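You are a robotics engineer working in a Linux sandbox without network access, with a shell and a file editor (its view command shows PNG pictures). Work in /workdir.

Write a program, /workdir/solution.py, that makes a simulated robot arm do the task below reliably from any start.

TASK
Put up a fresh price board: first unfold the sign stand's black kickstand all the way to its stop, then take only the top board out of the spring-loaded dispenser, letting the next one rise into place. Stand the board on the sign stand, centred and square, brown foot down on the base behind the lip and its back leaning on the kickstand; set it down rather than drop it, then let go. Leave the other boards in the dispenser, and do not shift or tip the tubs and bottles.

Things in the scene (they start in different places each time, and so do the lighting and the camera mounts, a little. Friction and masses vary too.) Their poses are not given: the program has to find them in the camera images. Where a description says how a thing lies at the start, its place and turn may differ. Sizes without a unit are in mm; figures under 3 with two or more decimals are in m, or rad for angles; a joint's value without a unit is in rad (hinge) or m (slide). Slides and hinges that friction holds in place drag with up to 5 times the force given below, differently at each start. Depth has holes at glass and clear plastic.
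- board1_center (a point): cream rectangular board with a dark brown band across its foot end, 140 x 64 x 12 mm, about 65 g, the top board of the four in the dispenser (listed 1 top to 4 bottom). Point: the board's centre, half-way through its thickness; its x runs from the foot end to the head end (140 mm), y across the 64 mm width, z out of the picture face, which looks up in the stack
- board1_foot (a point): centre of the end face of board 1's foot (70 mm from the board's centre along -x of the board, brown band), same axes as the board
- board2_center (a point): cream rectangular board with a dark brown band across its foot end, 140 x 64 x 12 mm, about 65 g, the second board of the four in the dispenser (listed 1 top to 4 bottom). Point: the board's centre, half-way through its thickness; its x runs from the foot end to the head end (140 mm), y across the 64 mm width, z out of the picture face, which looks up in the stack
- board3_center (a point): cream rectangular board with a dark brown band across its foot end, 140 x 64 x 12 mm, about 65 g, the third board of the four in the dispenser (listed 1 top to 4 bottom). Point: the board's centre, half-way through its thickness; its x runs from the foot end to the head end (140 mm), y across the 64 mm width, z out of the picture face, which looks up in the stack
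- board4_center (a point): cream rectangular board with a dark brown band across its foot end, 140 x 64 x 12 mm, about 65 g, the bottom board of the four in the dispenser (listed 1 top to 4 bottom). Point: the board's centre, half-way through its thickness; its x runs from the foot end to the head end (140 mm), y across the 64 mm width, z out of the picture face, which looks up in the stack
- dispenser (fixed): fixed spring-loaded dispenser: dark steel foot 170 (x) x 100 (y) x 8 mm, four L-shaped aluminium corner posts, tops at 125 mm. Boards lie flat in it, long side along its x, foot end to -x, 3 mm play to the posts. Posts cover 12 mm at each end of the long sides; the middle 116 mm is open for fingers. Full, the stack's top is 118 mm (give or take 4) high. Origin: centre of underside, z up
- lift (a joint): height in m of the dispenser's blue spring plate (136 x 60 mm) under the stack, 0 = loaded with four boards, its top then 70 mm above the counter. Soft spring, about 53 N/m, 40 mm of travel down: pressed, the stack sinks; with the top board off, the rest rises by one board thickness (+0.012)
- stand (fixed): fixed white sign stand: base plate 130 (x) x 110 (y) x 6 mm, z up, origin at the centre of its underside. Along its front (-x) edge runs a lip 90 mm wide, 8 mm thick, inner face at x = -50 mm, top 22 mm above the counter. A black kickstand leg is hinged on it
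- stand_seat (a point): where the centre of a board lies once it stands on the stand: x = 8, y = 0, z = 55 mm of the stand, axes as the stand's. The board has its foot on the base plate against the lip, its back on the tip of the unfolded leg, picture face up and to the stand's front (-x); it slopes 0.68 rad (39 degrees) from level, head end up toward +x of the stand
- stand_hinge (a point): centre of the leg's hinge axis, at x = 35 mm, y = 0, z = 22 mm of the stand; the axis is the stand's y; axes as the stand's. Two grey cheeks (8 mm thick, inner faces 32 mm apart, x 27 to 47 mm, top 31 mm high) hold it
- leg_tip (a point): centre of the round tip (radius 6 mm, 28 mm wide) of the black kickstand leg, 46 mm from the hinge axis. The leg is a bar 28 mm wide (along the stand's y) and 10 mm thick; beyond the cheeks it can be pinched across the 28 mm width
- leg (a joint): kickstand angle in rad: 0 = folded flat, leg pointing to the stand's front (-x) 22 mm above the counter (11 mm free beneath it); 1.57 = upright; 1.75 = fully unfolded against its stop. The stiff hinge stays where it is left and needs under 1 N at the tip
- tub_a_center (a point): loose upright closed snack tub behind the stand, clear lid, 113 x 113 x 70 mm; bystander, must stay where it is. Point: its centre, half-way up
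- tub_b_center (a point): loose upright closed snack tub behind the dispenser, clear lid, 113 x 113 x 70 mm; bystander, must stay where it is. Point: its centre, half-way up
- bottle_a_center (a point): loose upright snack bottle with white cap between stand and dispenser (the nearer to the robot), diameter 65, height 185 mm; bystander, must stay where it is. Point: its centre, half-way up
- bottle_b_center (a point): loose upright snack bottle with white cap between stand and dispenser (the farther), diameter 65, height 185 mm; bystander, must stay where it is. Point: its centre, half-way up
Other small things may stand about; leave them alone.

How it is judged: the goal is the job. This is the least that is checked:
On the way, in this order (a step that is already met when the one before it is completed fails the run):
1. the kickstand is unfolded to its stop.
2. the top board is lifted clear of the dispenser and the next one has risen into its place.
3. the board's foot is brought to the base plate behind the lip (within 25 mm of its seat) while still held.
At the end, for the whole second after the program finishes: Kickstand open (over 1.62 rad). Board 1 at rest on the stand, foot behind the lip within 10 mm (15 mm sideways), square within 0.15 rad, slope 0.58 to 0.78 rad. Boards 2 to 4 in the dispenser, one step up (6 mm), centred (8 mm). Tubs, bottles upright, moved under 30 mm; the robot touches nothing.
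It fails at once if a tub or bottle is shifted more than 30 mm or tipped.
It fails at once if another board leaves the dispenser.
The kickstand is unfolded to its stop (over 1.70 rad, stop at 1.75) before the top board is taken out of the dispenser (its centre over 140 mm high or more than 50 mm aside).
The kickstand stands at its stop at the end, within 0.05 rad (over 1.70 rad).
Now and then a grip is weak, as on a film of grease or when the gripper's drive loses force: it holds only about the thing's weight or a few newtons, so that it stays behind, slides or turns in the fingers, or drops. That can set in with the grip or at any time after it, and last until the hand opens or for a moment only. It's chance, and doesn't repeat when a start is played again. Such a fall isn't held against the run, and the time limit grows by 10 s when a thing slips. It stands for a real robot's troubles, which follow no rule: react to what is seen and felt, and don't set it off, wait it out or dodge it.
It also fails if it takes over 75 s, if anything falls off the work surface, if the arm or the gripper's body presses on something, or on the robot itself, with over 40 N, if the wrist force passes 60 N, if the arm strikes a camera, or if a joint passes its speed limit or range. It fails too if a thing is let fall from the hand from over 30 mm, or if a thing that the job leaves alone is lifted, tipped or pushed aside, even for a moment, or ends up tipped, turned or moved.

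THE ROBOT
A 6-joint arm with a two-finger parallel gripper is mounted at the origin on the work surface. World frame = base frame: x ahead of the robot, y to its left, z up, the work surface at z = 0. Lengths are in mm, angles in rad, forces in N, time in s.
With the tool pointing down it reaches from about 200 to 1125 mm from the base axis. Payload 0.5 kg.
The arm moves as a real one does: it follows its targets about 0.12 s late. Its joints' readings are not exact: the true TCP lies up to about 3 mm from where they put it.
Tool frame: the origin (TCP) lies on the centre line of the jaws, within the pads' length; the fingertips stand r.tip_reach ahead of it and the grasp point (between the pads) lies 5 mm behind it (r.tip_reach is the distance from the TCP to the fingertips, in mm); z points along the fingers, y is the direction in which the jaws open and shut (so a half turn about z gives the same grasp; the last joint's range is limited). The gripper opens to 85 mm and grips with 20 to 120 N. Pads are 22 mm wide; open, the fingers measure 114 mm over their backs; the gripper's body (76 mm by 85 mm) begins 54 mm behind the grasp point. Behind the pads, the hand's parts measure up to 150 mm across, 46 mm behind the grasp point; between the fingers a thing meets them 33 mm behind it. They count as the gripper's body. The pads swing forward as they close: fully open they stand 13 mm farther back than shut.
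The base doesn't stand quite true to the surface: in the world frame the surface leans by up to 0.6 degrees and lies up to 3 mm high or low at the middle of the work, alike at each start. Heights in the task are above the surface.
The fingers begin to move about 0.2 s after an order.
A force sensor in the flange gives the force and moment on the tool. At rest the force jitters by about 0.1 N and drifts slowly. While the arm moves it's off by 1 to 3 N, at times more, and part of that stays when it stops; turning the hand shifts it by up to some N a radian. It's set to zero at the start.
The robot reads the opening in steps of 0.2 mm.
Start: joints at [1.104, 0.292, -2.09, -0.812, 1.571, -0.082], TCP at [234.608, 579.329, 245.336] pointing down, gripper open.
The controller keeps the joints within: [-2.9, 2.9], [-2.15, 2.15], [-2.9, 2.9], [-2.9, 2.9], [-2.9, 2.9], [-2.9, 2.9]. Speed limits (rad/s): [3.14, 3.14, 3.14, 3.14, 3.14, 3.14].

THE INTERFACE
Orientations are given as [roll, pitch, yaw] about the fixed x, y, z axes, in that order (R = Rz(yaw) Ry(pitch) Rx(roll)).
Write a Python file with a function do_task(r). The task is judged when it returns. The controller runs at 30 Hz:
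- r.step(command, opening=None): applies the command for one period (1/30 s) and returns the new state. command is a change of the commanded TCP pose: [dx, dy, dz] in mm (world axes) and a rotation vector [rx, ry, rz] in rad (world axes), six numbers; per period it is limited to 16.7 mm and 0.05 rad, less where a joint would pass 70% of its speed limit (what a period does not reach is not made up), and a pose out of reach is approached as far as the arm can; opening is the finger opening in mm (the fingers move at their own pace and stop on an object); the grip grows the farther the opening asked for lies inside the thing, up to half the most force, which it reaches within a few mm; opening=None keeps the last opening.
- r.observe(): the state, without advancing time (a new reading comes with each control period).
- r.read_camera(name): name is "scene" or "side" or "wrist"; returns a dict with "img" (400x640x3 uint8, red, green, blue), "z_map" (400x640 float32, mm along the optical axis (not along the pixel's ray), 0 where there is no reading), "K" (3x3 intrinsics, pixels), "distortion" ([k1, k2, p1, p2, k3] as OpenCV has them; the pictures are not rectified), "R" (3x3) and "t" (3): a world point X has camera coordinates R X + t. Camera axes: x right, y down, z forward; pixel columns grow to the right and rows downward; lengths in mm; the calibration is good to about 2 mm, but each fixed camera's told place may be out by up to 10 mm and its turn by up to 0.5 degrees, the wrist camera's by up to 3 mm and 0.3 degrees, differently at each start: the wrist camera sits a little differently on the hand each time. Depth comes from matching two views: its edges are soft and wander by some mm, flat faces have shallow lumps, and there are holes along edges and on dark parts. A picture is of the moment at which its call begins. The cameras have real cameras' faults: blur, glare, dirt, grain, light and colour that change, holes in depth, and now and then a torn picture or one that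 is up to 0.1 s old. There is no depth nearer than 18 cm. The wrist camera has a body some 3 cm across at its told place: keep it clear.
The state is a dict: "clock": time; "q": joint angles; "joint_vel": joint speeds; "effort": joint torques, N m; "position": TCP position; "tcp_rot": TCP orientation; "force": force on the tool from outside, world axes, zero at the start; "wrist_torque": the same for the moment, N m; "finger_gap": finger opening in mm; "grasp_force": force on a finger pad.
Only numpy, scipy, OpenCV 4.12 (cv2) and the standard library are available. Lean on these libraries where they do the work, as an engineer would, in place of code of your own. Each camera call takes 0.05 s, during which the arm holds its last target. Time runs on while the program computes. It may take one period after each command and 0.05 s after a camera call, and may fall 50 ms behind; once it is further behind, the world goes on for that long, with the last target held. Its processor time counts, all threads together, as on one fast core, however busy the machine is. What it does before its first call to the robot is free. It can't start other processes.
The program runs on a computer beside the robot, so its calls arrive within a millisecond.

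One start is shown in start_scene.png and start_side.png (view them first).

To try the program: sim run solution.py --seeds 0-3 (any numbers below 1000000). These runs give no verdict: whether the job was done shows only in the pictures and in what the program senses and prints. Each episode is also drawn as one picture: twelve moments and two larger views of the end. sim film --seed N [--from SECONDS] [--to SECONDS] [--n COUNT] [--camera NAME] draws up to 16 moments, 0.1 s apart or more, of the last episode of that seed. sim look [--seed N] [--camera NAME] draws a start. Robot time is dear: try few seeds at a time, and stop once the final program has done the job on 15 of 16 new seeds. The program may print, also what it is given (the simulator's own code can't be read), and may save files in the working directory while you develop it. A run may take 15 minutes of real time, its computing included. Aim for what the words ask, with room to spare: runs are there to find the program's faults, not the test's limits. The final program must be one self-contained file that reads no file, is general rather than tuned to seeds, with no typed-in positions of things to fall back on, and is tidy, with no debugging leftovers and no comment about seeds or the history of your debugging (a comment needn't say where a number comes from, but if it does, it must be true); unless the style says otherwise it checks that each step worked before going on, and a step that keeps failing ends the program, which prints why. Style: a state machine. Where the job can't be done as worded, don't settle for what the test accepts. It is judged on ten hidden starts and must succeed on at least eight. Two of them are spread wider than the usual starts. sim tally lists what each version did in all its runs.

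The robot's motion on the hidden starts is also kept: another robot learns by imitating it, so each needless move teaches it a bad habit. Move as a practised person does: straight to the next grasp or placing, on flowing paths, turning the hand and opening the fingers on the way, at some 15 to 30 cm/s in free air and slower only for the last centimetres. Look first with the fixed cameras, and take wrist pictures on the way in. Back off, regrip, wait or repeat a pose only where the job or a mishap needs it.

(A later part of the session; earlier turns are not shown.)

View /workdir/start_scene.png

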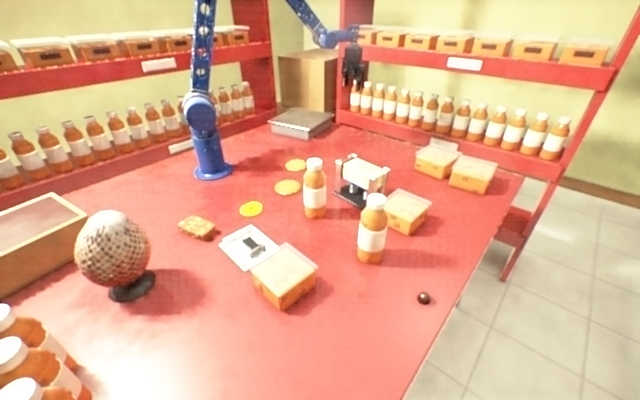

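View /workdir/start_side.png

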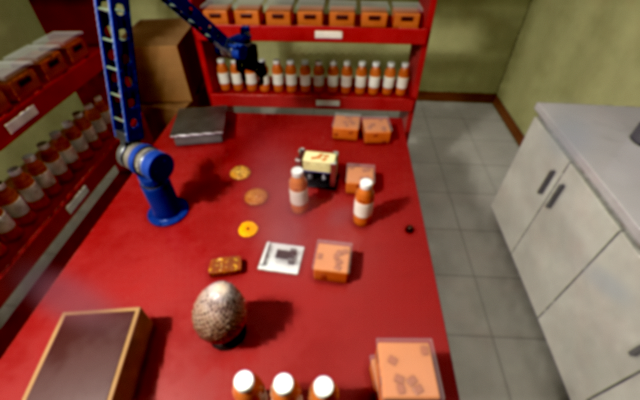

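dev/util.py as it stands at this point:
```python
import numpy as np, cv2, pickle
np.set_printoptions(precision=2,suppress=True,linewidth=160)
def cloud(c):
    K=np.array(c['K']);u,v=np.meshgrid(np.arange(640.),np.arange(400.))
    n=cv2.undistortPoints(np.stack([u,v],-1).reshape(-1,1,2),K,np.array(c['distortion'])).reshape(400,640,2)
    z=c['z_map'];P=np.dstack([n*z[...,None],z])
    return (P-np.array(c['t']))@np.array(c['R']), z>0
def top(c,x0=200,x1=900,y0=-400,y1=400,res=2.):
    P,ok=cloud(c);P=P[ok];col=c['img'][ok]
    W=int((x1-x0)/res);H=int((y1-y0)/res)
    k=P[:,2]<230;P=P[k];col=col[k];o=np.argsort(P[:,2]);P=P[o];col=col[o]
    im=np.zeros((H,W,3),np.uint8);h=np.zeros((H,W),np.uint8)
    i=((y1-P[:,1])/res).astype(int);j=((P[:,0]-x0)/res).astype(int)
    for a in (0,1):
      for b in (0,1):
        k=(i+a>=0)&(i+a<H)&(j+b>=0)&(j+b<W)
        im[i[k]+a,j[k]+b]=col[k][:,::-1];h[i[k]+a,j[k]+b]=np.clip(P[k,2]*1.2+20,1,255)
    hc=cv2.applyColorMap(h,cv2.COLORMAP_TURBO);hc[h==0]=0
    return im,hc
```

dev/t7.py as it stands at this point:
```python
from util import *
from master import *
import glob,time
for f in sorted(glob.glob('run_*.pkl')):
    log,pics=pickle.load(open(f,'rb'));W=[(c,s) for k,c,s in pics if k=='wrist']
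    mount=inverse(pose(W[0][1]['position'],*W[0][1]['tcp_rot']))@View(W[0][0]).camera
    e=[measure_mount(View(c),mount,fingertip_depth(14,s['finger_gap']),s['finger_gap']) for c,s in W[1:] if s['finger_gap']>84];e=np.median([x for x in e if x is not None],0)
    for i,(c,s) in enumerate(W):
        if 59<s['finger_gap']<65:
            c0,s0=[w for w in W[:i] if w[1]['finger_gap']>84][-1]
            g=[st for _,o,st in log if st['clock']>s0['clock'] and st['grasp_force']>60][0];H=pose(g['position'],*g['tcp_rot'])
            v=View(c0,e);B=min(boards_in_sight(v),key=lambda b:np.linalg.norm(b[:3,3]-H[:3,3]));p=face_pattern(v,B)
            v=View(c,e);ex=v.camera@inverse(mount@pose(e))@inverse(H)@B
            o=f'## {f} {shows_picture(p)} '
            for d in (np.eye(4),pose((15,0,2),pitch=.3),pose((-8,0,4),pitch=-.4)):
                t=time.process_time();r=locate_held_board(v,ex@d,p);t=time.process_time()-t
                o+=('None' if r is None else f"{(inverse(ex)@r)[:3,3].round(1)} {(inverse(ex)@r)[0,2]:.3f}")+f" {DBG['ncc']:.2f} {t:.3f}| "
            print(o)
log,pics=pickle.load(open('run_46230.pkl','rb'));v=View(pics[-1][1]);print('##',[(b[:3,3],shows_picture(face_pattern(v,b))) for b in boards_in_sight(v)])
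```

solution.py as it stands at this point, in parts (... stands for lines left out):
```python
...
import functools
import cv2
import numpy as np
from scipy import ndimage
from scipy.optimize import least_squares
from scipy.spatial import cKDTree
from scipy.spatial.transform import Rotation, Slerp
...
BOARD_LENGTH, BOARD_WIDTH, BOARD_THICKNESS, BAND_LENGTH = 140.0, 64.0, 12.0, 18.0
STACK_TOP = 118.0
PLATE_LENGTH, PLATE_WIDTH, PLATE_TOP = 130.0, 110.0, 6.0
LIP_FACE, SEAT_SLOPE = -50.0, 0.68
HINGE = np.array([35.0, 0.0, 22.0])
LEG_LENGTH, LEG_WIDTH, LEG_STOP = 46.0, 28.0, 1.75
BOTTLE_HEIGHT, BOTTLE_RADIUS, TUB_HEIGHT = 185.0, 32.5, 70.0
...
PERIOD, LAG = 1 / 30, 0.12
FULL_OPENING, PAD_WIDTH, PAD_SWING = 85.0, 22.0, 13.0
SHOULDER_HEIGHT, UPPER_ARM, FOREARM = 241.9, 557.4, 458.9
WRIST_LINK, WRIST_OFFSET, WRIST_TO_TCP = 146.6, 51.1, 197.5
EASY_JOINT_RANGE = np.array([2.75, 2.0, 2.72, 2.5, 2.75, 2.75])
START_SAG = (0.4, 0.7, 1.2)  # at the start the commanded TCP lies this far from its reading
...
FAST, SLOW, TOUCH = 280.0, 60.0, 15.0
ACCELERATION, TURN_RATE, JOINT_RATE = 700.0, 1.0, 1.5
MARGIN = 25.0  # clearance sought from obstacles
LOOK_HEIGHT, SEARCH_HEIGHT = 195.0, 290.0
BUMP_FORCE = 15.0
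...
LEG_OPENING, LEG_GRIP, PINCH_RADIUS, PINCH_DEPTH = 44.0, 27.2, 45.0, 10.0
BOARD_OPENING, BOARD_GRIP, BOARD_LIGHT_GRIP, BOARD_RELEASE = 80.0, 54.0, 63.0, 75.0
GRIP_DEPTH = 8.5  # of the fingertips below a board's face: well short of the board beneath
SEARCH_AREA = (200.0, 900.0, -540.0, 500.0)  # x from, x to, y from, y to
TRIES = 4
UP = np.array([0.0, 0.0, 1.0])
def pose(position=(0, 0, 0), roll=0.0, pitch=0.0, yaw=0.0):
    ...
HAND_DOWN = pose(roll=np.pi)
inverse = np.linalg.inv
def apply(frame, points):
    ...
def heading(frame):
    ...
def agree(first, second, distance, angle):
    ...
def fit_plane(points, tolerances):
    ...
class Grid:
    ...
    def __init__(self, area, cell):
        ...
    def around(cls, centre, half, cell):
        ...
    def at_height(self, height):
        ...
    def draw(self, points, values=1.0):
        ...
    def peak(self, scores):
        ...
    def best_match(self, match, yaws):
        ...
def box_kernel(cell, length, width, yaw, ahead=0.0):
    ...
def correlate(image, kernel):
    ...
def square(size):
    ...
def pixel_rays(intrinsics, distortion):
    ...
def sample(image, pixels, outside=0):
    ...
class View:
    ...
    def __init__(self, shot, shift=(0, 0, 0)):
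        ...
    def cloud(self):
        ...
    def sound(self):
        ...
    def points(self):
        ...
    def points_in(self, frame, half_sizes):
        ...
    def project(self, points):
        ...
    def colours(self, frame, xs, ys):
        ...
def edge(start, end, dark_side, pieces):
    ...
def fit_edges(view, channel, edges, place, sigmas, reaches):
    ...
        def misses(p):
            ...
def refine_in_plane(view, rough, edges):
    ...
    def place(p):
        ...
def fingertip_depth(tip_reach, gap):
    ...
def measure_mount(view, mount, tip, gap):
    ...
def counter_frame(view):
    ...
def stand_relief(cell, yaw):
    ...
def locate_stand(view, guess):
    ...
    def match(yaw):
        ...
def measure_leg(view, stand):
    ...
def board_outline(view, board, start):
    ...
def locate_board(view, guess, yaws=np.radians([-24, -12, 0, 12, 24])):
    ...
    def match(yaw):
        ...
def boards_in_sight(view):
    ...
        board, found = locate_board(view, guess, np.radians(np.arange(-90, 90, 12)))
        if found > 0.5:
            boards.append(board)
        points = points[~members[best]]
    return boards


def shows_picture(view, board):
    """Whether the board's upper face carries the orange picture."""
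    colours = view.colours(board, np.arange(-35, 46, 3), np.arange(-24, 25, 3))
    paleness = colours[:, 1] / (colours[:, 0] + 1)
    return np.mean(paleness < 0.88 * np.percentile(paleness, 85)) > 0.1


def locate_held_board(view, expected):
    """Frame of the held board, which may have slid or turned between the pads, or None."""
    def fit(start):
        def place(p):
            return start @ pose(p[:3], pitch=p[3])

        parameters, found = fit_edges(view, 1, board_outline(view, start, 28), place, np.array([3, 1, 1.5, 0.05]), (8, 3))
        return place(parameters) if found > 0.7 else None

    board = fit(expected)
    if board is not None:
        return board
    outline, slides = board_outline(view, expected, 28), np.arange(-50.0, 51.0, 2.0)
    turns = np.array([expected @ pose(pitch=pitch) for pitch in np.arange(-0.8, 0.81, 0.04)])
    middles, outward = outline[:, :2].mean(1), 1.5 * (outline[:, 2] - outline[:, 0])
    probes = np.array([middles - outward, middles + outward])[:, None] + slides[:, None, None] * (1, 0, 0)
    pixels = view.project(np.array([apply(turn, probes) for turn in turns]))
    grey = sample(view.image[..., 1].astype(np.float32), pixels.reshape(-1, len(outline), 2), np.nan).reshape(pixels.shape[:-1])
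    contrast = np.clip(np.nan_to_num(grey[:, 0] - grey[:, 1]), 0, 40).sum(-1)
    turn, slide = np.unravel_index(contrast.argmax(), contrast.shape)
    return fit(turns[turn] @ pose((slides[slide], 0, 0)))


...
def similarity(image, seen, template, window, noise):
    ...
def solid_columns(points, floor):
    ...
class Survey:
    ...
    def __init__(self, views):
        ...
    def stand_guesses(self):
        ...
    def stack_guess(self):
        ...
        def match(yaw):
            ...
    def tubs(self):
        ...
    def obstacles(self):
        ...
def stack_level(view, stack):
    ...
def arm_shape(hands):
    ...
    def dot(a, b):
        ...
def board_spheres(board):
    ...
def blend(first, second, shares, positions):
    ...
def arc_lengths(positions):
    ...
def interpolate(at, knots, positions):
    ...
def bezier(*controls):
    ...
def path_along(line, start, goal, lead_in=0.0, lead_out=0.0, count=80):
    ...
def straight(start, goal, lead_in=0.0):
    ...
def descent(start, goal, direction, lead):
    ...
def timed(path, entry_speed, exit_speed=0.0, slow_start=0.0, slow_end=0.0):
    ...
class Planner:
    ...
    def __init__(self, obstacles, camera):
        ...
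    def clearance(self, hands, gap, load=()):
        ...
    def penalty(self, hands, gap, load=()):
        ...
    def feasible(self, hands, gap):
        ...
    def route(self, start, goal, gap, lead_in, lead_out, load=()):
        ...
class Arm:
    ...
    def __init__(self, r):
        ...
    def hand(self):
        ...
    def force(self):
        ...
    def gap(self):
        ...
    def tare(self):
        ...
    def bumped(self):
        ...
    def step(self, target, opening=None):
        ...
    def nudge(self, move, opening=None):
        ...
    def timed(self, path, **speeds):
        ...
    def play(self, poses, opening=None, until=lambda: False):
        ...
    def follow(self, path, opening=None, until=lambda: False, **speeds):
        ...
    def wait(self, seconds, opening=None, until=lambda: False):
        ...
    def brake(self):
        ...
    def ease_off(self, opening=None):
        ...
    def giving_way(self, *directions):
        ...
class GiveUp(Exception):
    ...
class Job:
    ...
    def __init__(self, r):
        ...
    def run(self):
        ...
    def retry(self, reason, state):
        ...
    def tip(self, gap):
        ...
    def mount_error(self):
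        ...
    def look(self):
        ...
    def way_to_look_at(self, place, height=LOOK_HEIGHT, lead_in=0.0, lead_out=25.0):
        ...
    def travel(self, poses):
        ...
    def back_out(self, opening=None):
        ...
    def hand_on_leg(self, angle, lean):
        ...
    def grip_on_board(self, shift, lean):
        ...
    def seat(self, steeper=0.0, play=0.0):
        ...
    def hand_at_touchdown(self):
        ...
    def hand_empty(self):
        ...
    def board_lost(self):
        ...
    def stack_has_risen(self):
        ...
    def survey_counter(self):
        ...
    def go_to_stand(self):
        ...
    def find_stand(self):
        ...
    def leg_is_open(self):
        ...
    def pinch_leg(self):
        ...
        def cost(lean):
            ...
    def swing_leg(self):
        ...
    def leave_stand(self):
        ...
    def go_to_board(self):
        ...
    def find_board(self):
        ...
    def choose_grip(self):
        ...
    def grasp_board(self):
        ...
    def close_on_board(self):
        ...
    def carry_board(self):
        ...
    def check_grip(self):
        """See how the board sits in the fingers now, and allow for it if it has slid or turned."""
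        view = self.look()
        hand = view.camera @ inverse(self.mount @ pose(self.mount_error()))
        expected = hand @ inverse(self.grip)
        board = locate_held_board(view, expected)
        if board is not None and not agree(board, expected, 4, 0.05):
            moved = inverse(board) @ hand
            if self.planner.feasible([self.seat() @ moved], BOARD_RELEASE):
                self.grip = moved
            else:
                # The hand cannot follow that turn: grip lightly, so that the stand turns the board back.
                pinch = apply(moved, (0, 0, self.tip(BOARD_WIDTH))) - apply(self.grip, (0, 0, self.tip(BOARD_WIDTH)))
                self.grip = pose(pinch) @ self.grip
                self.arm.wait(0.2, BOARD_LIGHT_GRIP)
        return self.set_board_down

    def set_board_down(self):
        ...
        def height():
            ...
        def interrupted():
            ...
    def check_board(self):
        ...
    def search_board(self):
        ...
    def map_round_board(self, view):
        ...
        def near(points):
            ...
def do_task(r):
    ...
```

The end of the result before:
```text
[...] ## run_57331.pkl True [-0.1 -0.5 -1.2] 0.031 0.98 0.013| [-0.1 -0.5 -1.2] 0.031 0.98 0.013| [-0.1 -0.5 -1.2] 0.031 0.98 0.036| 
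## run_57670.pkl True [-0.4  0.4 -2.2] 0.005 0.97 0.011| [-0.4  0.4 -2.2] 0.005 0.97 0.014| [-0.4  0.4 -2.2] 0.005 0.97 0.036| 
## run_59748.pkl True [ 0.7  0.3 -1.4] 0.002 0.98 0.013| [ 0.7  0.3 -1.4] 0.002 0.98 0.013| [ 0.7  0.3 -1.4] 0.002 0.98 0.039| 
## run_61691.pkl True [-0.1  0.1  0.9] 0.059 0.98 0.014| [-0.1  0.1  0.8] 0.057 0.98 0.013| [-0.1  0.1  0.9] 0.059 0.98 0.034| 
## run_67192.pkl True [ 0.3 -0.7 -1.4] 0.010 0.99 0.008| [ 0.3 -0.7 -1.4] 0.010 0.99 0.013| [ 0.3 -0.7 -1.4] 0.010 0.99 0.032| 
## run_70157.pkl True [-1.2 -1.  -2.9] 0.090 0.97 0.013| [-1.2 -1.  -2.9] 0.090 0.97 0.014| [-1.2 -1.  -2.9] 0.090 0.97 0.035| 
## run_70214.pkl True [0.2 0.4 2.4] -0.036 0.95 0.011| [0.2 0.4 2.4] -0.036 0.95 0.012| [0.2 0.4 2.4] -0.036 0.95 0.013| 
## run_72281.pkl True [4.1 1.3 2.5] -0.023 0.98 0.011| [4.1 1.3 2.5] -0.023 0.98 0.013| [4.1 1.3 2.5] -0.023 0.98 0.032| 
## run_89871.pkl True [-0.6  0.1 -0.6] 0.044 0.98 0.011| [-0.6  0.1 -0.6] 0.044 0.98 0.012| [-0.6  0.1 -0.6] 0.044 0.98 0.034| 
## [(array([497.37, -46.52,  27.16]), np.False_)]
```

```bash
cd /workdir/dev; cat > t8.py <<'E'
from util import *
from master import *
import master,glob
def cases():
  for f in sorted(glob.glob('run_*.pkl')):
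    log,pics=pickle.load(open(f,'rb'));W=[(c,s) for k,c,s in pics if k=='wrist']
    mount=inverse(pose(W[0][1]['position'],*W[0][1]['tcp_rot']))@View(W[0][0]).camera
    e=[measure_mount(View(c),mount,fingertip_depth(14,s['finger_gap']),s['finger_gap']) for c,s in W[1:] if s['finger_gap']>84];e=np.median([x for x in e if x is not None],0)
    for i,(c,s) in enumerate(W):
        if 59<s['finger_gap']<65:
            c0,s0=[w for w in W[:i] if w[1]['finger_gap']>84][-1]
            g=[st for _,o,st in log if st['clock']>s0['clock'] and st['grasp_force']>60][0];H=pose(g['position'],*g['tcp_rot'])
            v0=View(c0,e);B=min(boards_in_sight(v0),key=lambda b:np.linalg.norm(b[:3,3]-H[:3,3]))
            v=View(c,e);yield f,v0,B,v,v.camera@inverse(mount@pose(e))@inverse(H)@B
            break
C=list(cases());pickle.dump(C,open('cases.pkl','wb'))
G=Grid((-72,76,-38,38),.5).at_height(0);ims=[]
for f,v0,B,v,ex in C:
    if f[4:9] in('39437','70157','61691','67192'):
        ims.append(np.hstack([sample(w.image,w.project(apply(T,G)))[...,::-1] for w,T in((v0,B),(v,ex))]+[cv2.cvtColor((sample(redness(w,b),w.project(apply(T,G)))*400+60).clip(0,255).astype(np.uint8),cv2.COLOR_GRAY2BGR) for w,T,b in((v0,B,1.5),(v,ex,3.5))]))
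cv2.imwrite('b.png',np.vstack(ims))
E
python3 t8.py >/dev/null
```

View /workdir/dev/b.png

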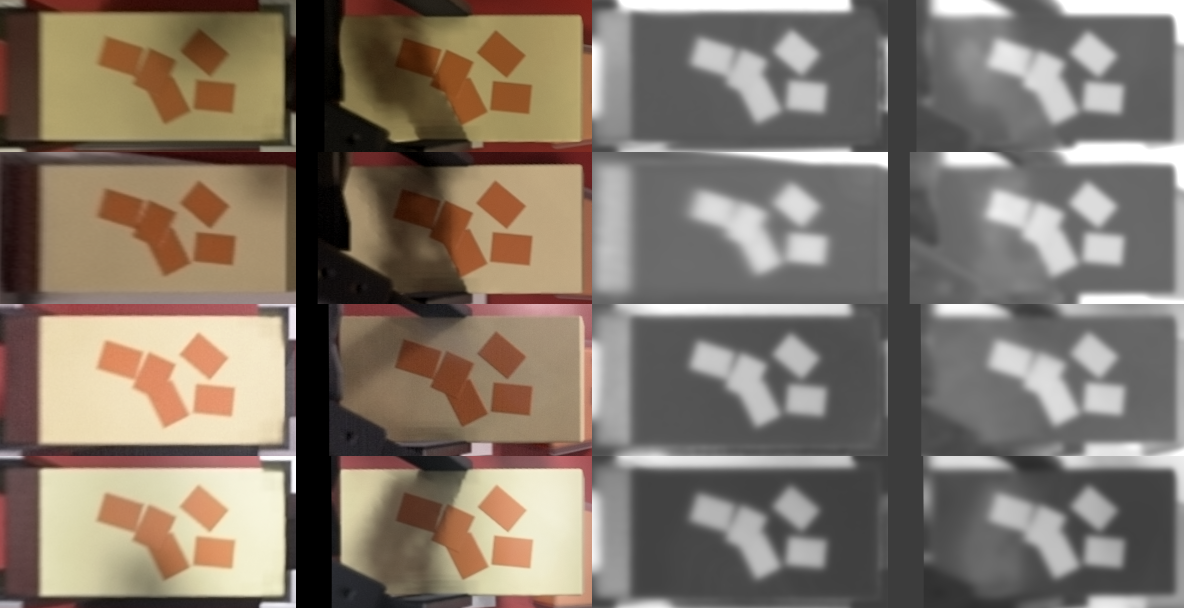

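```bash
cd /workdir/dev; cat > t9.py <<'E'
from util import *
from master import *
C=pickle.load(open('cases.pkl','rb'))
def run(cell,box,s1,s2,b0,b1,sg):
    G=Grid(box,cell).at_height(0)
    def det(v):
        v=v-cv2.GaussianBlur(v,(0,0),s1/cell)
        if s2: v=v/np.sqrt(cv2.GaussianBlur(v*v,(0,0),s2/cell)+0.1*(v*v).mean())
        v=v.ravel();return v/np.linalg.norm(v)
    def pat(im,w,T):
        u,v=w.project(apply(T,G)).transpose(2,0,1);return det(ndimage.map_coordinates(im,[v,u],order=1,mode='nearest',output=float))
    R=[]
    for f,v0,B,v,ex in C:
        p=pat(redness(v0,b0),v0,B);im=redness(v,b1)
        r=least_squares(lambda q:pat(im,v,ex@pose(q[:3],pitch=q[3]))-p,np.zeros(4),x_scale=(1,1,1,.02),max_nfev=15);R.append([*r.x,1-r.cost])
    R=np.array(R);print(cell,box,s1,s2,b0,b1,R[:,:3].mean(0),R[:,:3].std(0),(R[:,3]*100).round().astype(int),R[:,4].min().round(2))
for a in [(2,(-36,57,-26,27),4,0,1.5,3.5,0),(2,(-36,57,-26,27),4,8,1.5,3.5,0),(1.5,(-32,55,-27,28),2,6,1,2.5,0),(1.5,(-32,55,-27,28),3,6,1,2,0),(1.5,(-32,55,-27,28),1.5,5,.7,2,0)]: run(*a)
print([c[0][4:9] for c in C])
E
python3 t9.py
```

```text
2 (-36, 57, -26, 27) 4 0 1.5 3.5 [ 0.94  0.24 -0.03] [0.99 0.64 1.26] [ 1 -2  0  0 -1  0 -1  1  0  1  0  0  0 -8 -2  0] 0.92
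2 (-36, 57, -26, 27) 4 8 1.5 3.5 [ 0.68  0.17 -0.42] [0.91 0.66 1.18] [ 1 -2  0  1 -2  0 -2  1  1  1 -1 -1  1 -8 -2  0] 0.92
1.5 (-32, 55, -27, 28) 2 6 1 2.5 [ 0.72  0.21 -0.26] [0.87 0.62 1.21] [ 1 -1  0  0 -1  0 -1  0  1  1 -1  0  0 -8 -1  0] 0.89
1.5 (-32, 55, -27, 28) 3 6 1 2 [ 0.63  0.17 -0.45] [0.9  0.63 1.19] [ 1 -2  0  0 -1  0 -1  1  0  0 -1  0  0 -8 -1  0] 0.91
1.5 (-32, 55, -27, 28) 1.5 5 0.7 2 [ 0.76  0.22 -0.18] [0.83 0.61 1.2 ] [ 1 -1  0  0 -1  0  0  0  0  0 -1 -1 -1 -8 -1  0] 0.86
['17428', '21102', '29101', '33260', '39437', '42119', '43420', '57331', '57670', '59748', '61691', '67192', '70157', '70214', '72281', '89871']
```

```bash
cd /workdir/dev; python3 - <<'E'
s=open('master.py').read()
def rep(a,b):
    global s
    assert s.count(a)==1,(s.count(a),a)
    s=s.replace(a,b)
rep("FACE_POINTS = Grid((-36, 57, -26, 27), 2.0).at_height(0).reshape(-1, 3)","FACE_POINTS = Grid((-36, 57, -26, 27), 2.0).at_height(0)")
a=s.index("def face_pattern");b=s.index("def shows_picture")
s=s[:a]+'''def face_pattern(view, image, board):
    """The image's values at FACE_POINTS of the board's upper face."""
    u, v = view.project(apply(board, FACE_POINTS)).transpose(2, 0, 1)
    return ndimage.map_coordinates(image, [v, u], order=1, mode="nearest", output=float)


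'''+s[b:]
a=s.index("    def standardised");b=s.index("    def fit(start):\n        result")
s=s[:a]+'''    def detail(values):
        values = (values - cv2.GaussianBlur(values, (0, 0), 2.0)).ravel()
        return values / (np.linalg.norm(values) + 1e-9)

    def place(p):
        return expected @ pose(p[:3], pitch=p[3])

    def misfit(p):
        return detail(face_pattern(view, image, place(p))) - detail(pattern)

'''+s[b:]
rep("1 - result.cost > 0.85","1 - result.cost > 0.78")
rep("range(-36, 37, 6) for pitch in np.arange(-0.6, 0.61, 0.2)]","range(-36, 37, 3) for pitch in np.arange(-0.6, 0.61, 0.2)]")
rep("shows_picture(face_pattern(view, self.board))","shows_picture(face_pattern(view, redness(view, 1.5), self.board))")
rep("board, face_pattern(view, board)","board, face_pattern(view, redness(view, 1.5), board)")
rep("agree(board, expected, 4, 0.05)","agree(board, expected, 3.5, 0.045)")
open('master.py','w').write(s)
E
sed -i 's/face_pattern(v,\(.\))/face_pattern(v,redness(v,1.5),\1)/g' t7.py; python3 t7.py | grep '##'; sed -n '/^class Job/,$p' master.py | grep -v '# DEV$'
```

```text
## run_17428.pkl True [-0.2  0.1 -1.3] 0.009 0.97 0.012| [-0.2  0.1 -1.3] 0.009 0.97 0.061| [-0.2  0.1 -1.3] 0.009 0.97 0.064| 
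## run_21102.pkl True [ 2.4 -1.1  0.3] -0.022 0.96 0.015| [ 2.4 -1.1  0.3] -0.022 0.96 0.061| [ 2.4 -1.1  0.3] -0.022 0.96 0.064| 
## run_29101.pkl True [ 0.2  0.2 -0.7] -0.002 0.98 0.012| [ 0.2  0.2 -0.7] -0.002 0.98 0.064| [ 0.2  0.2 -0.7] -0.002 0.98 0.058| 
## run_33260.pkl True [ 0.2  0.5 -0.4] 0.002 0.99 0.010| [ 0.2  0.5 -0.4] 0.002 0.99 0.054| [ 0.2  0.5 -0.4] 0.002 0.99 0.056| 
## run_39437.pkl True [ 0.3  0.6 -0.6] -0.008 0.99 0.009| [ 0.3  0.6 -0.6] -0.008 0.99 0.056| [ 0.3  0.6 -0.6] -0.008 0.99 0.053| 
## run_42119.pkl True [ 0.6 -0.3  0. ] -0.002 0.99 0.009| [ 0.6 -0.3  0. ] -0.002 0.99 0.054| [ 0.6 -0.3  0. ] -0.002 0.99 0.053| 
## run_43420.pkl True [1.3 1.3 0.8] -0.013 0.97 0.013| [1.4 1.3 0.8] -0.012 0.97 0.058| [1.3 1.3 0.8] -0.012 0.97 0.057| 
## run_43420.pkl True [1.4 1.3 0.8] -0.014 0.97 0.015| [1.4 1.3 0.8] -0.014 0.97 0.059| [1.4 1.3 0.8] -0.014 0.97 0.058| 
## run_43420.pkl True [1.4 1.3 0.9] -0.011 0.97 0.014| [1.4 1.3 0.9] -0.011 0.97 0.059| [1.4 1.3 0.9] -0.011 0.97 0.059| 
## run_57331.pkl True [ 0.4 -0.3 -1.1] 0.006 0.98 0.013| [ 0.4 -0.3 -1.1] 0.006 0.98 0.058| [ 0.4 -0.3 -1.1] 0.006 0.98 0.059| 
## run_57670.pkl True [ 1.4  0.7 -1.4] 0.002 0.92 0.017| [ 1.4  0.7 -1.4] 0.002 0.92 0.061| [ 1.4  0.7 -1.4] 0.002 0.92 0.061| 
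## run_59748.pkl True [ 1.2  0.6 -1.1] 0.006 0.95 0.017| [ 1.2  0.6 -1.1] 0.006 0.95 0.068| [ 1.2  0.6 -1.1] 0.006 0.95 0.066| 
## run_61691.pkl True [0.7 0.3 1.1] -0.005 0.98 0.011| [0.7 0.3 1.1] -0.005 0.98 0.066| [0.7 0.3 1.1] -0.005 0.98 0.063| 
## run_67192.pkl True [ 1.  -0.6 -0.4] -0.005 0.99 0.015| [ 1.  -0.6 -0.4] -0.005 0.99 0.060| [ 1.  -0.6 -0.4] -0.005 0.99 0.068| 
## run_70157.pkl True [ 0.7 -0.3 -0.9] 0.001 0.99 0.011| [ 0.7 -0.3 -0.9] 0.001 0.99 0.057| [ 0.7 -0.3 -0.9] 0.001 0.99 0.060| 
## run_70214.pkl True [0.6 0.6 3.1] -0.080 0.95 0.016| [0.6 0.6 3.1] -0.080 0.95 0.059| [0.6 0.6 3.1] -0.080 0.95 0.062| 
## run_72281.pkl True [4.  1.4 2.3] -0.023 0.96 0.014| [4.  1.4 2.3] -0.023 0.96 0.055| [4.  1.4 2.3] -0.023 0.96 0.059| 
## run_89871.pkl True [ 0.3  0.4 -0.1] 0.000 0.99 0.010| [ 0.3  0.4 -0.1] 0.000 0.99 0.061| [ 0.3  0.4 -0.1] 0.000 0.99 0.059| 
## [(array([497.37, -46.52,  27.16]), np.False_)]
class Job:
    """The state machine. Each state is a method that acts, checks the result and returns the next state.

    survey_counter > go_to_stand > find_stand > pinch_leg > swing_leg > leave_stand > find_board >
    grasp_board > close_on_board > carry_board > check_grip > set_board_down > check_board > done (None).
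    A leg short of its stop leads back to pinch_leg, a lost board to search_board and go_to_board.
    """

    def __init__(self, r):
        self.r, self.arm = r, Arm(r)
        self.failures, self.mount_errors = {}, []
        self.mount = self.planner = self.fixed_views = self.stand_guesses = None
        self.stand = self.stack = self.board = self.pattern = self.grip = self.lost_at = None
        self.leg, self.leg_lean, self.stop_felt = None, 0.0, False
        self.board_taken = False

    def run(self):
        state = self.survey_counter
        while state is not None:
            state = state()

    def retry(self, reason, state):
        self.failures[reason] = self.failures.get(reason, 0) + 1
        self.arm.brake()
        if self.failures[reason] >= TRIES:
            raise GiveUp(reason)
        print(f"Trying again: {reason}.")
        return state

    # ---- shared by the states

    def tip(self, gap):
        return fingertip_depth(self.r.tip_reach, gap)

    def mount_error(self):
        return np.median(self.mount_errors, axis=0) if self.mount_errors else np.zeros(3)

    def look(self):
        """A wrist picture, its camera corrected by what the open pads have shown so far."""
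        shot = self.r.read_camera("wrist")
        if self.arm.gap > FULL_OPENING - 1:
            error = measure_mount(View(shot), self.mount, self.tip(self.arm.gap), self.arm.gap)
            if error is not None:
                self.mount_errors.append(error)
        return View(shot, self.mount_error())

    def way_to_look_at(self, place, height=LOOK_HEIGHT, lead_in=0.0, lead_out=25.0):
        """Poses that bring the hand above the place, sinking toward it over the last `lead_out`."""
        goal = pose((*place[:2, 3], max(height, place[2, 3] + 75)), yaw=heading(place)) @ pose((-20, 0, 0)) @ HAND_DOWN
        path = self.planner.route(self.arm.target, goal, FULL_OPENING, lead_in, lead_out)
        return self.arm.timed(path, exit_speed=SLOW if lead_out else 0.0)

    def travel(self, poses):
        """Follow the poses, opening the fingers fully once they are above the bottles."""
        rest = self.arm.play(poses, until=lambda: self.arm.state["position"][2] > BOTTLE_HEIGHT - 20)
        if rest is not None:
            self.arm.play(rest, FULL_OPENING)

    def back_out(self, opening=None):
        """Withdraw the fingers along their own direction after a mishap."""
        arm = self.arm
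        arm.ease_off(opening)
        arm.wait(0.5, until=lambda: opening is None or arm.gap > opening - 3)
        arm.follow(straight(arm.target, arm.target @ pose((0, 0, -30))))

    def hand_on_leg(self, angle, lean):
        """The hand with the end of the leg between its pads, leaning toward the stand's back."""
        end = HINGE + PINCH_RADIUS * np.array([-np.cos(angle), 0, np.sin(angle)])
        return self.stand @ pose(end, pitch=lean) @ HAND_DOWN @ pose((0, 0, PINCH_DEPTH - self.tip(LEG_WIDTH)))

    def grip_on_board(self, shift, lean):
        """The hand in the board's frame, leaning toward the head, the pads' lowest corner GRIP_DEPTH deep."""
        depth = GRIP_DEPTH - PAD_WIDTH / 2 * np.sin(abs(lean))
        return pose((shift, 0, -depth), pitch=lean) @ HAND_DOWN @ pose((0, 0, -self.tip(BOARD_WIDTH)))

    def seat(self, steeper=0.0, play=0.0):
        """The board's frame with its foot on the plate, `play` behind the lip."""
        slope = SEAT_SLOPE + steeper
        foot = (LIP_FACE + BOARD_THICKNESS * np.sin(slope) + play, 0, PLATE_TOP)
        return self.stand @ pose(foot, pitch=-slope) @ pose((BOARD_LENGTH / 2, 0, BOARD_THICKNESS))

    def hand_at_touchdown(self):
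        """The hand when the foot meets the plate, the board still clear of lip and leg."""
        return self.seat(0.04, 3.5) @ self.grip

    def hand_empty(self):
        return self.arm.gap < BOARD_GRIP + 3

    def board_lost(self):
        self.lost_at = pose(self.arm.state["position"] + 0.15 * self.arm.velocity, yaw=heading(self.stand))
        return self.retry("the board slipped out of the fingers", self.search_board)

    def stack_has_risen(self):
        """False if the fixed cameras that see into the dispenser find it a board lower than at first."""
        verdict = True
        for name, first_view in self.fixed_views.items():
            before, now = stack_level(first_view, self.stack), stack_level(View(self.r.read_camera(name)), self.stack)
            if before is not None and now is not None:
                verdict = now > before - 0.6 * BOARD_THICKNESS
                if verdict:
                    break
        return verdict

    # ---- states

    def survey_counter(self):
        self.mount = inverse(self.arm.hand) @ View(self.r.read_camera("wrist")).camera
        self.fixed_views = {name: View(self.r.read_camera(name)) for name in ("scene", "side")}
        survey = Survey(list(self.fixed_views.values()))
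        self.stack = self.board = survey.stack_guess()
        if self.stack is None:
            return self.retry("the fixed cameras do not show the dispenser", self.survey_counter)
        self.stand_guesses = survey.stand_guesses()
        self.planner = Planner(survey.obstacles(), self.mount[:3, 3])
        return self.go_to_stand

    def go_to_stand(self):
        self.travel(self.way_to_look_at(self.stand_guesses[0] if self.stand is None else self.stand))
        return self.find_stand

    def find_stand(self):
        for _ in range(2):
            view = self.look()
            if self.stand is None:
                self.stand = locate_stand(view, self.stand_guesses[0])
            self.leg = None if self.stand is None else measure_leg(view, self.stand)
            if self.leg is not None:
                return self.go_to_board if self.leg_is_open() else self.pinch_leg
        if self.stand is None:
            self.stand_guesses.pop(0)
        return self.retry("the wrist camera does not show the stand and its leg", self.go_to_stand)

    def leg_is_open(self):
        return self.leg is not None and self.leg > LEG_STOP - (0.09 if self.stop_felt else 0.025)

    def pinch_leg(self):
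        arm = self.arm

        def cost(lean):
            swing = [self.hand_on_leg(angle, lean) for angle in np.linspace(self.leg, LEG_STOP, 3)]
            return self.planner.penalty(swing, LEG_OPENING) + 300 * abs(lean)

        self.leg_lean = min((0.0, 0.15, 0.3, -0.15), key=cost)
        goal = self.hand_on_leg(self.leg, self.leg_lean)
        arm.tare()
        if not arm.follow(descent(arm.target, goal, -UP, 35), LEG_OPENING, arm.bumped, slow_end=8):
            self.back_out()
            self.stand_guesses, self.stand = [self.stand] * TRIES, None
            return self.retry("the fingers met something above the leg", self.go_to_stand)
        arm.wait(0.2, LEG_GRIP)
        arm.tare()
        for _ in range(round(0.6 / PERIOD)):
            arm.nudge(arm.giving_way(self.stand[:3, 1]))
            if abs(arm.gap - LEG_WIDTH) < 2 and arm.state["grasp_force"] > 1.5:
                return self.swing_leg
        self.back_out(LEG_OPENING)
        return self.retry("the fingers did not close on the leg", self.go_to_stand)

    def swing_leg(self):
        """Lead the leg round its hinge, steering by where the hand really is, until the stop is felt."""
        arm, rates, drags = self.arm, [0.0], []
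        front, across, up = -self.stand[:3, 0], self.stand[:3, 1], self.stand[:3, 2]
        centre = self.hand_on_leg(0, self.leg_lean)[:3, 3] - PINCH_RADIUS * front
        for _ in range(round(4 / PERIOD)):
            spoke = arm.state["position"] - centre
            angle = np.arctan2(spoke @ up, spoke @ front)
            outward = np.cos(angle) * front + np.sin(angle) * up
            drags.append(arm.force @ np.cross(outward, across))
            self.stop_felt = angle > LEG_STOP - 0.1 and drags[-1] > max(np.median(drags[-15:]) + 5, 11)
            slipped_off = len(drags) > 5 and arm.state["grasp_force"] < 0.2
            if self.stop_felt or slipped_off or angle > LEG_STOP + 0.3 or np.linalg.norm(arm.force) > 35:
                break
            rates.append(min(rates[-1] + 0.2, np.interp(angle, (LEG_STOP - 0.55, LEG_STOP - 0.1), (1.4, 0.6))))
            ahead = angle + PERIOD * sum(rates[-round(LAG / PERIOD) - 1:])
            onward = np.cos(ahead) * up - np.sin(ahead) * front
            arm.nudge(onward * rates[-1] * PERIOD * PINCH_RADIUS + arm.giving_way(across, outward))
        arm.ease_off(LEG_OPENING)
        arm.wait(0.6, until=lambda: arm.gap > LEG_WIDTH + 1)
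        return self.leave_stand

    def leave_stand(self):
        """Set off for the dispenser, and look back at the leg as soon as it is within the depth's range."""
        arm = self.arm
        poses = self.way_to_look_at(self.board, lead_in=150 - arm.target[2, 3])
        rest = arm.play(poses, until=lambda: arm.state["position"][2] > 140)
        self.leg = measure_leg(self.look(), self.stand)
        if not self.leg_is_open():
            return self.retry("the kickstand is not seen at its stop", self.go_to_stand if self.leg is None else self.pinch_leg)
        self.travel(rest)
        return self.find_board

    def go_to_board(self):
        self.travel(self.way_to_look_at(self.board))
        return self.find_board

    def find_board(self):
        for _ in range(2):
            view = self.look()
            board, found = locate_board(view, self.board)
            if found > 0.6:
                break
        if board is None:
            return self.retry("the wrist camera does not show the board", self.go_to_board)
        self.board, self.pattern = board, face_pattern(view, redness(view, 1.5), board)
        if self.lost_at is None:
            self.stack = board
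        return self.grasp_board

    def choose_grip(self):
        """The grip that leaves most room both here and at the stand; square and central if that will do."""
        in_dispenser = not self.board_taken and agree(self.board, self.stack, 8, 0.1)
        shifts = (0, 20) if in_dispenser else (0, 20, -20, 40, -40, 55)
        leans = (0, 0.15, 0.3, 0.45, 0.6) if in_dispenser else (0, 0.15, 0.3, 0.45, 0.6, -0.2)
        near_stack = np.linalg.norm(self.planner.obstacles[:, :2] - self.stack[:2, 3], axis=1) < 100
        here = Planner(self.planner.obstacles[~near_stack], self.mount[:3, 3]) if in_dispenser else self.planner
        seat, options = self.seat(), []
        for shift in shifts:
            for lean in leans:
                grip = self.grip_on_board(shift, lean)
                picking = [self.board @ grip, self.board @ grip @ pose((0, 0, -40))]
                if in_dispenser or (here.feasible(picking, BOARD_OPENING) and self.planner.feasible([seat @ grip], BOARD_RELEASE)):
                    cost = here.penalty(picking, BOARD_OPENING) / 2 + self.planner.penalty([seat @ grip], BOARD_RELEASE)
                    options.append((cost + 300 * abs(lean) + 5 * abs(shift), shift, lean))
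        if not options:
            raise GiveUp("the board lies where the hand cannot grip it without hitting something")
        return self.grip_on_board(*min(options)[1:])

    def grasp_board(self):
        arm = self.arm
        self.grip = self.choose_grip()
        goal = self.board @ self.grip
        arm.tare()
        if not arm.follow(descent(arm.target, goal, goal[:3, 2], 25), BOARD_OPENING, arm.bumped, slow_end=6):
            self.back_out()
            return self.retry("the fingers met something above the board", self.go_to_board)
        return self.close_on_board

    def close_on_board(self):
        arm = self.arm
        arm.wait(0.7, BOARD_GRIP, until=lambda: arm.state["grasp_force"] > 30)
        too_deep = ((self.board @ self.grip)[:3, 3] - arm.state["position"]) @ self.board[:3, 2]
        if self.hand_empty() or arm.gap > BOARD_WIDTH + 3 or too_deep > 2.2:
            self.back_out(BOARD_OPENING)
            return self.retry("the fingers did not close on the board alone", self.go_to_board)
        if arm.state["grasp_force"] < 15:
            arm.wait(0.6, BOARD_OPENING, until=lambda: arm.gap > BOARD_OPENING - 3)
            return self.retry("the grip on the board is weak", self.close_on_board)
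        return self.carry_board

    def carry_board(self):
        arm = self.arm
        path = self.planner.route(arm.target, pose(45 * UP) @ self.hand_at_touchdown(), BOARD_WIDTH, 30, 30,
                                  board_spheres(inverse(self.grip)))
        poses = arm.timed(path, exit_speed=2 * SLOW, slow_start=8)
        if not self.board_taken:
            poses = arm.play(poses, until=lambda: self.hand_empty() or np.linalg.norm(arm.state["position"] - self.stack[:3, 3]) > 110)
            if self.hand_empty():
                return self.board_lost()
            self.board_taken = True
            if not any(self.stack_has_risen() for _ in range(TRIES)):
                raise GiveUp("the next board has not risen in the dispenser")
        if poses is not None and arm.play(poses, until=self.hand_empty) is not None:
            return self.board_lost()
        return self.check_grip

    def check_grip(self):
        """See how the board sits in the fingers now, and allow for it if it has slid or turned."""
        view = self.look()
        hand = view.camera @ inverse(self.mount @ pose(self.mount_error()))
        expected = hand @ inverse(self.grip)
        board = locate_held_board(view, expected, self.pattern)
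        if board is not None and not agree(board, expected, 3.5, 0.045):
            moved = inverse(board) @ hand
            if self.planner.feasible([self.seat() @ moved], BOARD_RELEASE):
                self.grip = moved
            else:
                # The hand cannot follow that turn: grip lightly, so that the stand turns the board back.
                pinch = apply(moved, (0, 0, self.tip(BOARD_WIDTH))) - apply(self.grip, (0, 0, self.tip(BOARD_WIDTH)))
                self.grip = pose(pinch) @ self.grip
                self.arm.wait(0.2, BOARD_LIGHT_GRIP)
        return self.set_board_down

    def set_board_down(self):
        arm, goal = self.arm, self.hand_at_touchdown()
        arm.tare()

        def height():
            return arm.state["position"][2] - goal[2, 3]

        def interrupted():
            return self.hand_empty() or arm.bumped()

        if arm.follow(descent(arm.target, pose(2 * UP) @ goal, -UP, 15), until=interrupted, exit_speed=TOUCH, slow_end=5):
            arm.tare()
            sinking = [pose(-depth * UP) @ arm.target for depth in np.arange(1, 16) * TOUCH * PERIOD]
            arm.play(sinking, until=lambda: interrupted() or (height() < 4 and arm.force[2] > 3))
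        if self.hand_empty():
            return self.board_lost()
        if height() > 6:
            arm.ease_off()
            arm.follow(straight(arm.target, pose(45 * UP) @ goal))
            return self.retry("the board met something above its seat", self.check_grip)
        # Lean it back onto the leg and draw the foot to the lip while the fingers begin to open.
        resting = pose(height() * UP) @ self.seat(0.005, 1.0) @ self.grip
        arm.play(path_along([arm.target[:3, 3], resting[:3, 3]], arm.target, resting, count=5)[1:], BOARD_RELEASE)
        arm.wait(0.6, until=lambda: arm.gap > BOARD_WIDTH + 4)
        return self.check_board

    def check_board(self):
        """Withdraw the hand to where the wrist camera sees the whole board, and see that it is seated."""
        arm, start = self.arm, self.arm.target
        goals = [blend(start, self.stand @ HAND_DOWN, [upright], [start[:3, 3] - back * start[:3, 2] + (105 - 0.8 * back) * UP])[0]
                 for back, upright in ((45, 0.4), (20, 0.7), (0, 1.0))]
        paths = [straight(start, goal, 20) for goal in goals]
        arm.follow(min(paths, key=lambda path: self.planner.penalty(path[::16], BOARD_RELEASE)))
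        arm.wait(LAG)
        for _ in range(TRIES):
            board, _ = locate_board(self.look(), self.seat())
            if board is not None and agree(board, self.seat(), 8, 0.07):
                print("The board stands on the stand.")
                return None
        self.lost_at = self.stand
        return self.retry("the board is not seated on the stand", self.search_board)

    def search_board(self):
        """Find the board that was lost, never mistaking the next one in the dispenser for it."""
        arm = self.arm
        over_stack = not self.board_taken and np.linalg.norm((self.lost_at - self.stack)[:2, 3]) < 30
        spots = [(self.lost_at @ pose((x, y, 0)), SEARCH_HEIGHT) for x, y in ((0, 0), (-90, 130), (-90, -130), (130, 0))]
        arm.step(arm.target, BOARD_RELEASE)
        for spot, height in [(self.stack, LOOK_HEIGHT + 25)] * over_stack + spots:
            self.travel(self.way_to_look_at(spot, height, lead_out=0))
            arm.wait(LAG, FULL_OPENING)
            view = self.look()
            boards = boards_in_sight(view)
            fallen = [board for board in boards if not agree(board, self.stack, 8, 0.1)]
            if fallen:
                self.board = fallen[0]
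                if not shows_picture(face_pattern(view, redness(view, 1.5), self.board)):
                    raise GiveUp("the board fell face down, and this program cannot turn it over")
                self.map_round_board(view)
                return self.go_to_board
            if boards and spot is self.stack:
                self.board = boards[0]
                return self.grasp_board
        raise GiveUp("the board that slipped is nowhere to be seen, or stands on edge")

    def map_round_board(self, view):
        """Replace the obstacles near a fallen board by what the wrist camera sees there, low things included."""
        def near(points):
            return np.linalg.norm(points[:, :2] - self.board[:2, 3], axis=1) < 160

        counter, points = counter_frame(view), view.points
        on_board = (np.abs(apply(inverse(self.board), points) + (0, 0, 6)) < (76, 38, 12)).all(1)
        points = points[near(points) & ~on_board & (apply(inverse(counter), points)[:, 2] > 9)]
        known = self.planner.obstacles
        lids = known[:, 2] == TUB_HEIGHT
        self.planner = Planner(np.vstack([known[~near(known) | lids], solid_columns(points, 5)]), self.mount[:3, 3])


def do_task(r):
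    try:
        Job(r).run()
    except GiveUp as reason:
        print(f"Stopped: {reason}.")
```

```bash
cd /workdir/dev; python3 - <<'E'
s=open('master.py').read()
def rep(a,b):
    global s
    assert s.count(a)==1,(s.count(a),a)
    s=s.replace(a,b)
rep("(0.09 if self.stop_felt else 0.025)","(0.06 if self.stop_felt else 0.025)")
a=s.index("        over_stack = not self.board_taken");b=s.index("            self.travel(self.way_to_look_at(spot")
s=s[:a]+'''        spots = [(self.lost_at @ pose((x, y, 0)), SEARCH_HEIGHT) for x, y in ((0, 0), (-90, 130), (-90, -130), (130, 0))]
        aside, above = np.split((self.lost_at - self.stack)[:3, 3], [2])
        if np.linalg.norm(aside) < 30:
            spots[0] = self.stack, (LOOK_HEIGHT if above < 60 else SEARCH_HEIGHT)
        arm.step(arm.target, BOARD_RELEASE)
        for spot, height in spots:
'''+s[b:]
rep('''                self.board = boards[0]
                return self.grasp_board''','''                self.board, self.board_taken = boards[0], False
                return self.find_board''')
rep('''        goals = [blend(start, self.stand @ HAND_DOWN, [upright], [start[:3, 3] - back * start[:3, 2] + (105 - 0.8 * back) * UP])[0]
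                 for back, upright in ((45, 0.4), (20, 0.7), (0, 1.0))]
        paths = [straight(start, goal, 20) for goal in goals]
''','''        paths = []
        for back, rise, upright in ((45, 70, 0.4), (20, 90, 0.7), (0, 105, 1.0)):
            end = start[:3, 3] - back * start[:3, 2] + rise * UP
            paths.append(straight(start, blend(start, self.stand @ HAND_DOWN, [upright], [end])[0], 20))
''')
open('master.py','w').write(s)
E
cat > t10.py <<'E'
from util import *
from master import *
import io,contextlib
rng=np.random.default_rng(1)
class R: tip_reach=14
def bottle(c):
    g=Grid.around(c,40,4.);d=np.linalg.norm(g.xy-c,axis=-1);h=np.interp(d,(20,22,32,33),(185,155,130,0));return np.c_[g.xy[h>0],h[h>0]]
bad=0;L=[];N=250
for i in range(N):
    side=rng.choice([-1,1])
    while True:
        S=pose((rng.uniform(380,720),side*rng.uniform(90,420),0),yaw=rng.uniform(-.55,.55));D=pose((rng.uniform(380,720),-side*rng.uniform(90,420),118),yaw=rng.uniform(-.55,.55))
        B=[np.array([rng.uniform(440,560),rng.uniform(-70,70)]),np.array([rng.uniform(580,720),rng.uniform(-90,110)])]
        egg=np.array([370,-430])
        if min(np.linalg.norm(b-T[:2,3]) for b in B for T in(S,D))>120 and min(np.linalg.norm(egg-T[:2,3]) for T in(S,D))>165: break
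    g=Grid.around(egg,64,4.);d=np.linalg.norm(g.xy-egg,axis=-1);h=np.where(d<62,110+100*np.sqrt(np.clip(1-(d/62)**2,0,1)),0)
    obs=solid_columns(np.vstack([bottle(b) for b in B]+[np.c_[g.xy[h>0],h[h>0]]]),20)
    j=Job.__new__(Job);j.r=R;j.mount=pose((82.7,-20.5,-129.3));j.planner=Planner(obs,j.mount[:3,3]);j.stand=S;j.stack=j.board=D;j.board_taken=False
    with contextlib.redirect_stdout(io.StringIO()): j.grip=j.choose_grip()
    lean=min((0.0,.15,.3,-.15),key=lambda l:j.planner.penalty([j.hand_on_leg(a,l) for a in np.linspace(.2,1.75,3)],44)+300*abs(l))
    leg=np.array([j.hand_on_leg(a,lean) for a in np.linspace(.2,1.75,3)])
    carry=j.planner.route(D@j.grip,pose(45*UP)@j.hand_at_touchdown(),64,30,30,board_spheres(inverse(j.grip)))
    look=pose((*D[:2,3],195),yaw=heading(D))@pose((-20,0,0))@HAND_DOWN
    over=j.planner.route(leg[-1],look,85,85,25)
    seat=np.array([j.seat()@j.grip]);allp=np.vstack([leg,carry,over,seat])
    c=[j.planner.clearance(leg,44).min(),j.planner.clearance(over,60).min(),j.planner.clearance(np.array([D@j.grip]),80).min(),j.planner.clearance(carry,64,board_spheres(inverse(j.grip))).min(),j.planner.clearance(seat,75).min()]
    q=np.abs(arm_shape(allp)[0]).max(0);gl=np.arccos(-j.grip[2,2]);L.append([*c,*q,gl,lean,carry[:,2,3].max()])
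    if min(c)<4 or q[2]>2.85 or q[3]>2.7: print(S[:2,3],round(heading(S),2),D[:2,3],B,np.array(c),q[2:4],round(gl,2),lean)
L=np.array(L);print(L.min(0),L.max(0),np.unique(L[:,-3].round(2),return_counts=True),np.unique(L[:,-2],return_counts=True))
E
python3 t10.py
```

```text
[678.9  124.83] 0.35 [ 469.28 -125.48] [array([481.68,  34.7 ]), array([630.88, -31.86])] [20.12 25.    3.47  3.47 25.  ] [2.45 1.25] 0.6 0.0
[  5.2    5.2    3.47   3.47  16.8    0.26   0.66   1.99   1.14   1.57   0.1    0.    -0.15 147.39] [ 25.    25.    25.    25.    25.     0.94   0.96   2.76   2.52   2.28   1.42   0.6    0.3  287.22] (array([0.  , 0.15, 0.3 , 0.45, 0.6 ]), array([151,  53,  17,  15,  14])) (array([-0.15,  0.  ,  0.15,  0.3 ]), array([  5, 235,   9,   1]))
```

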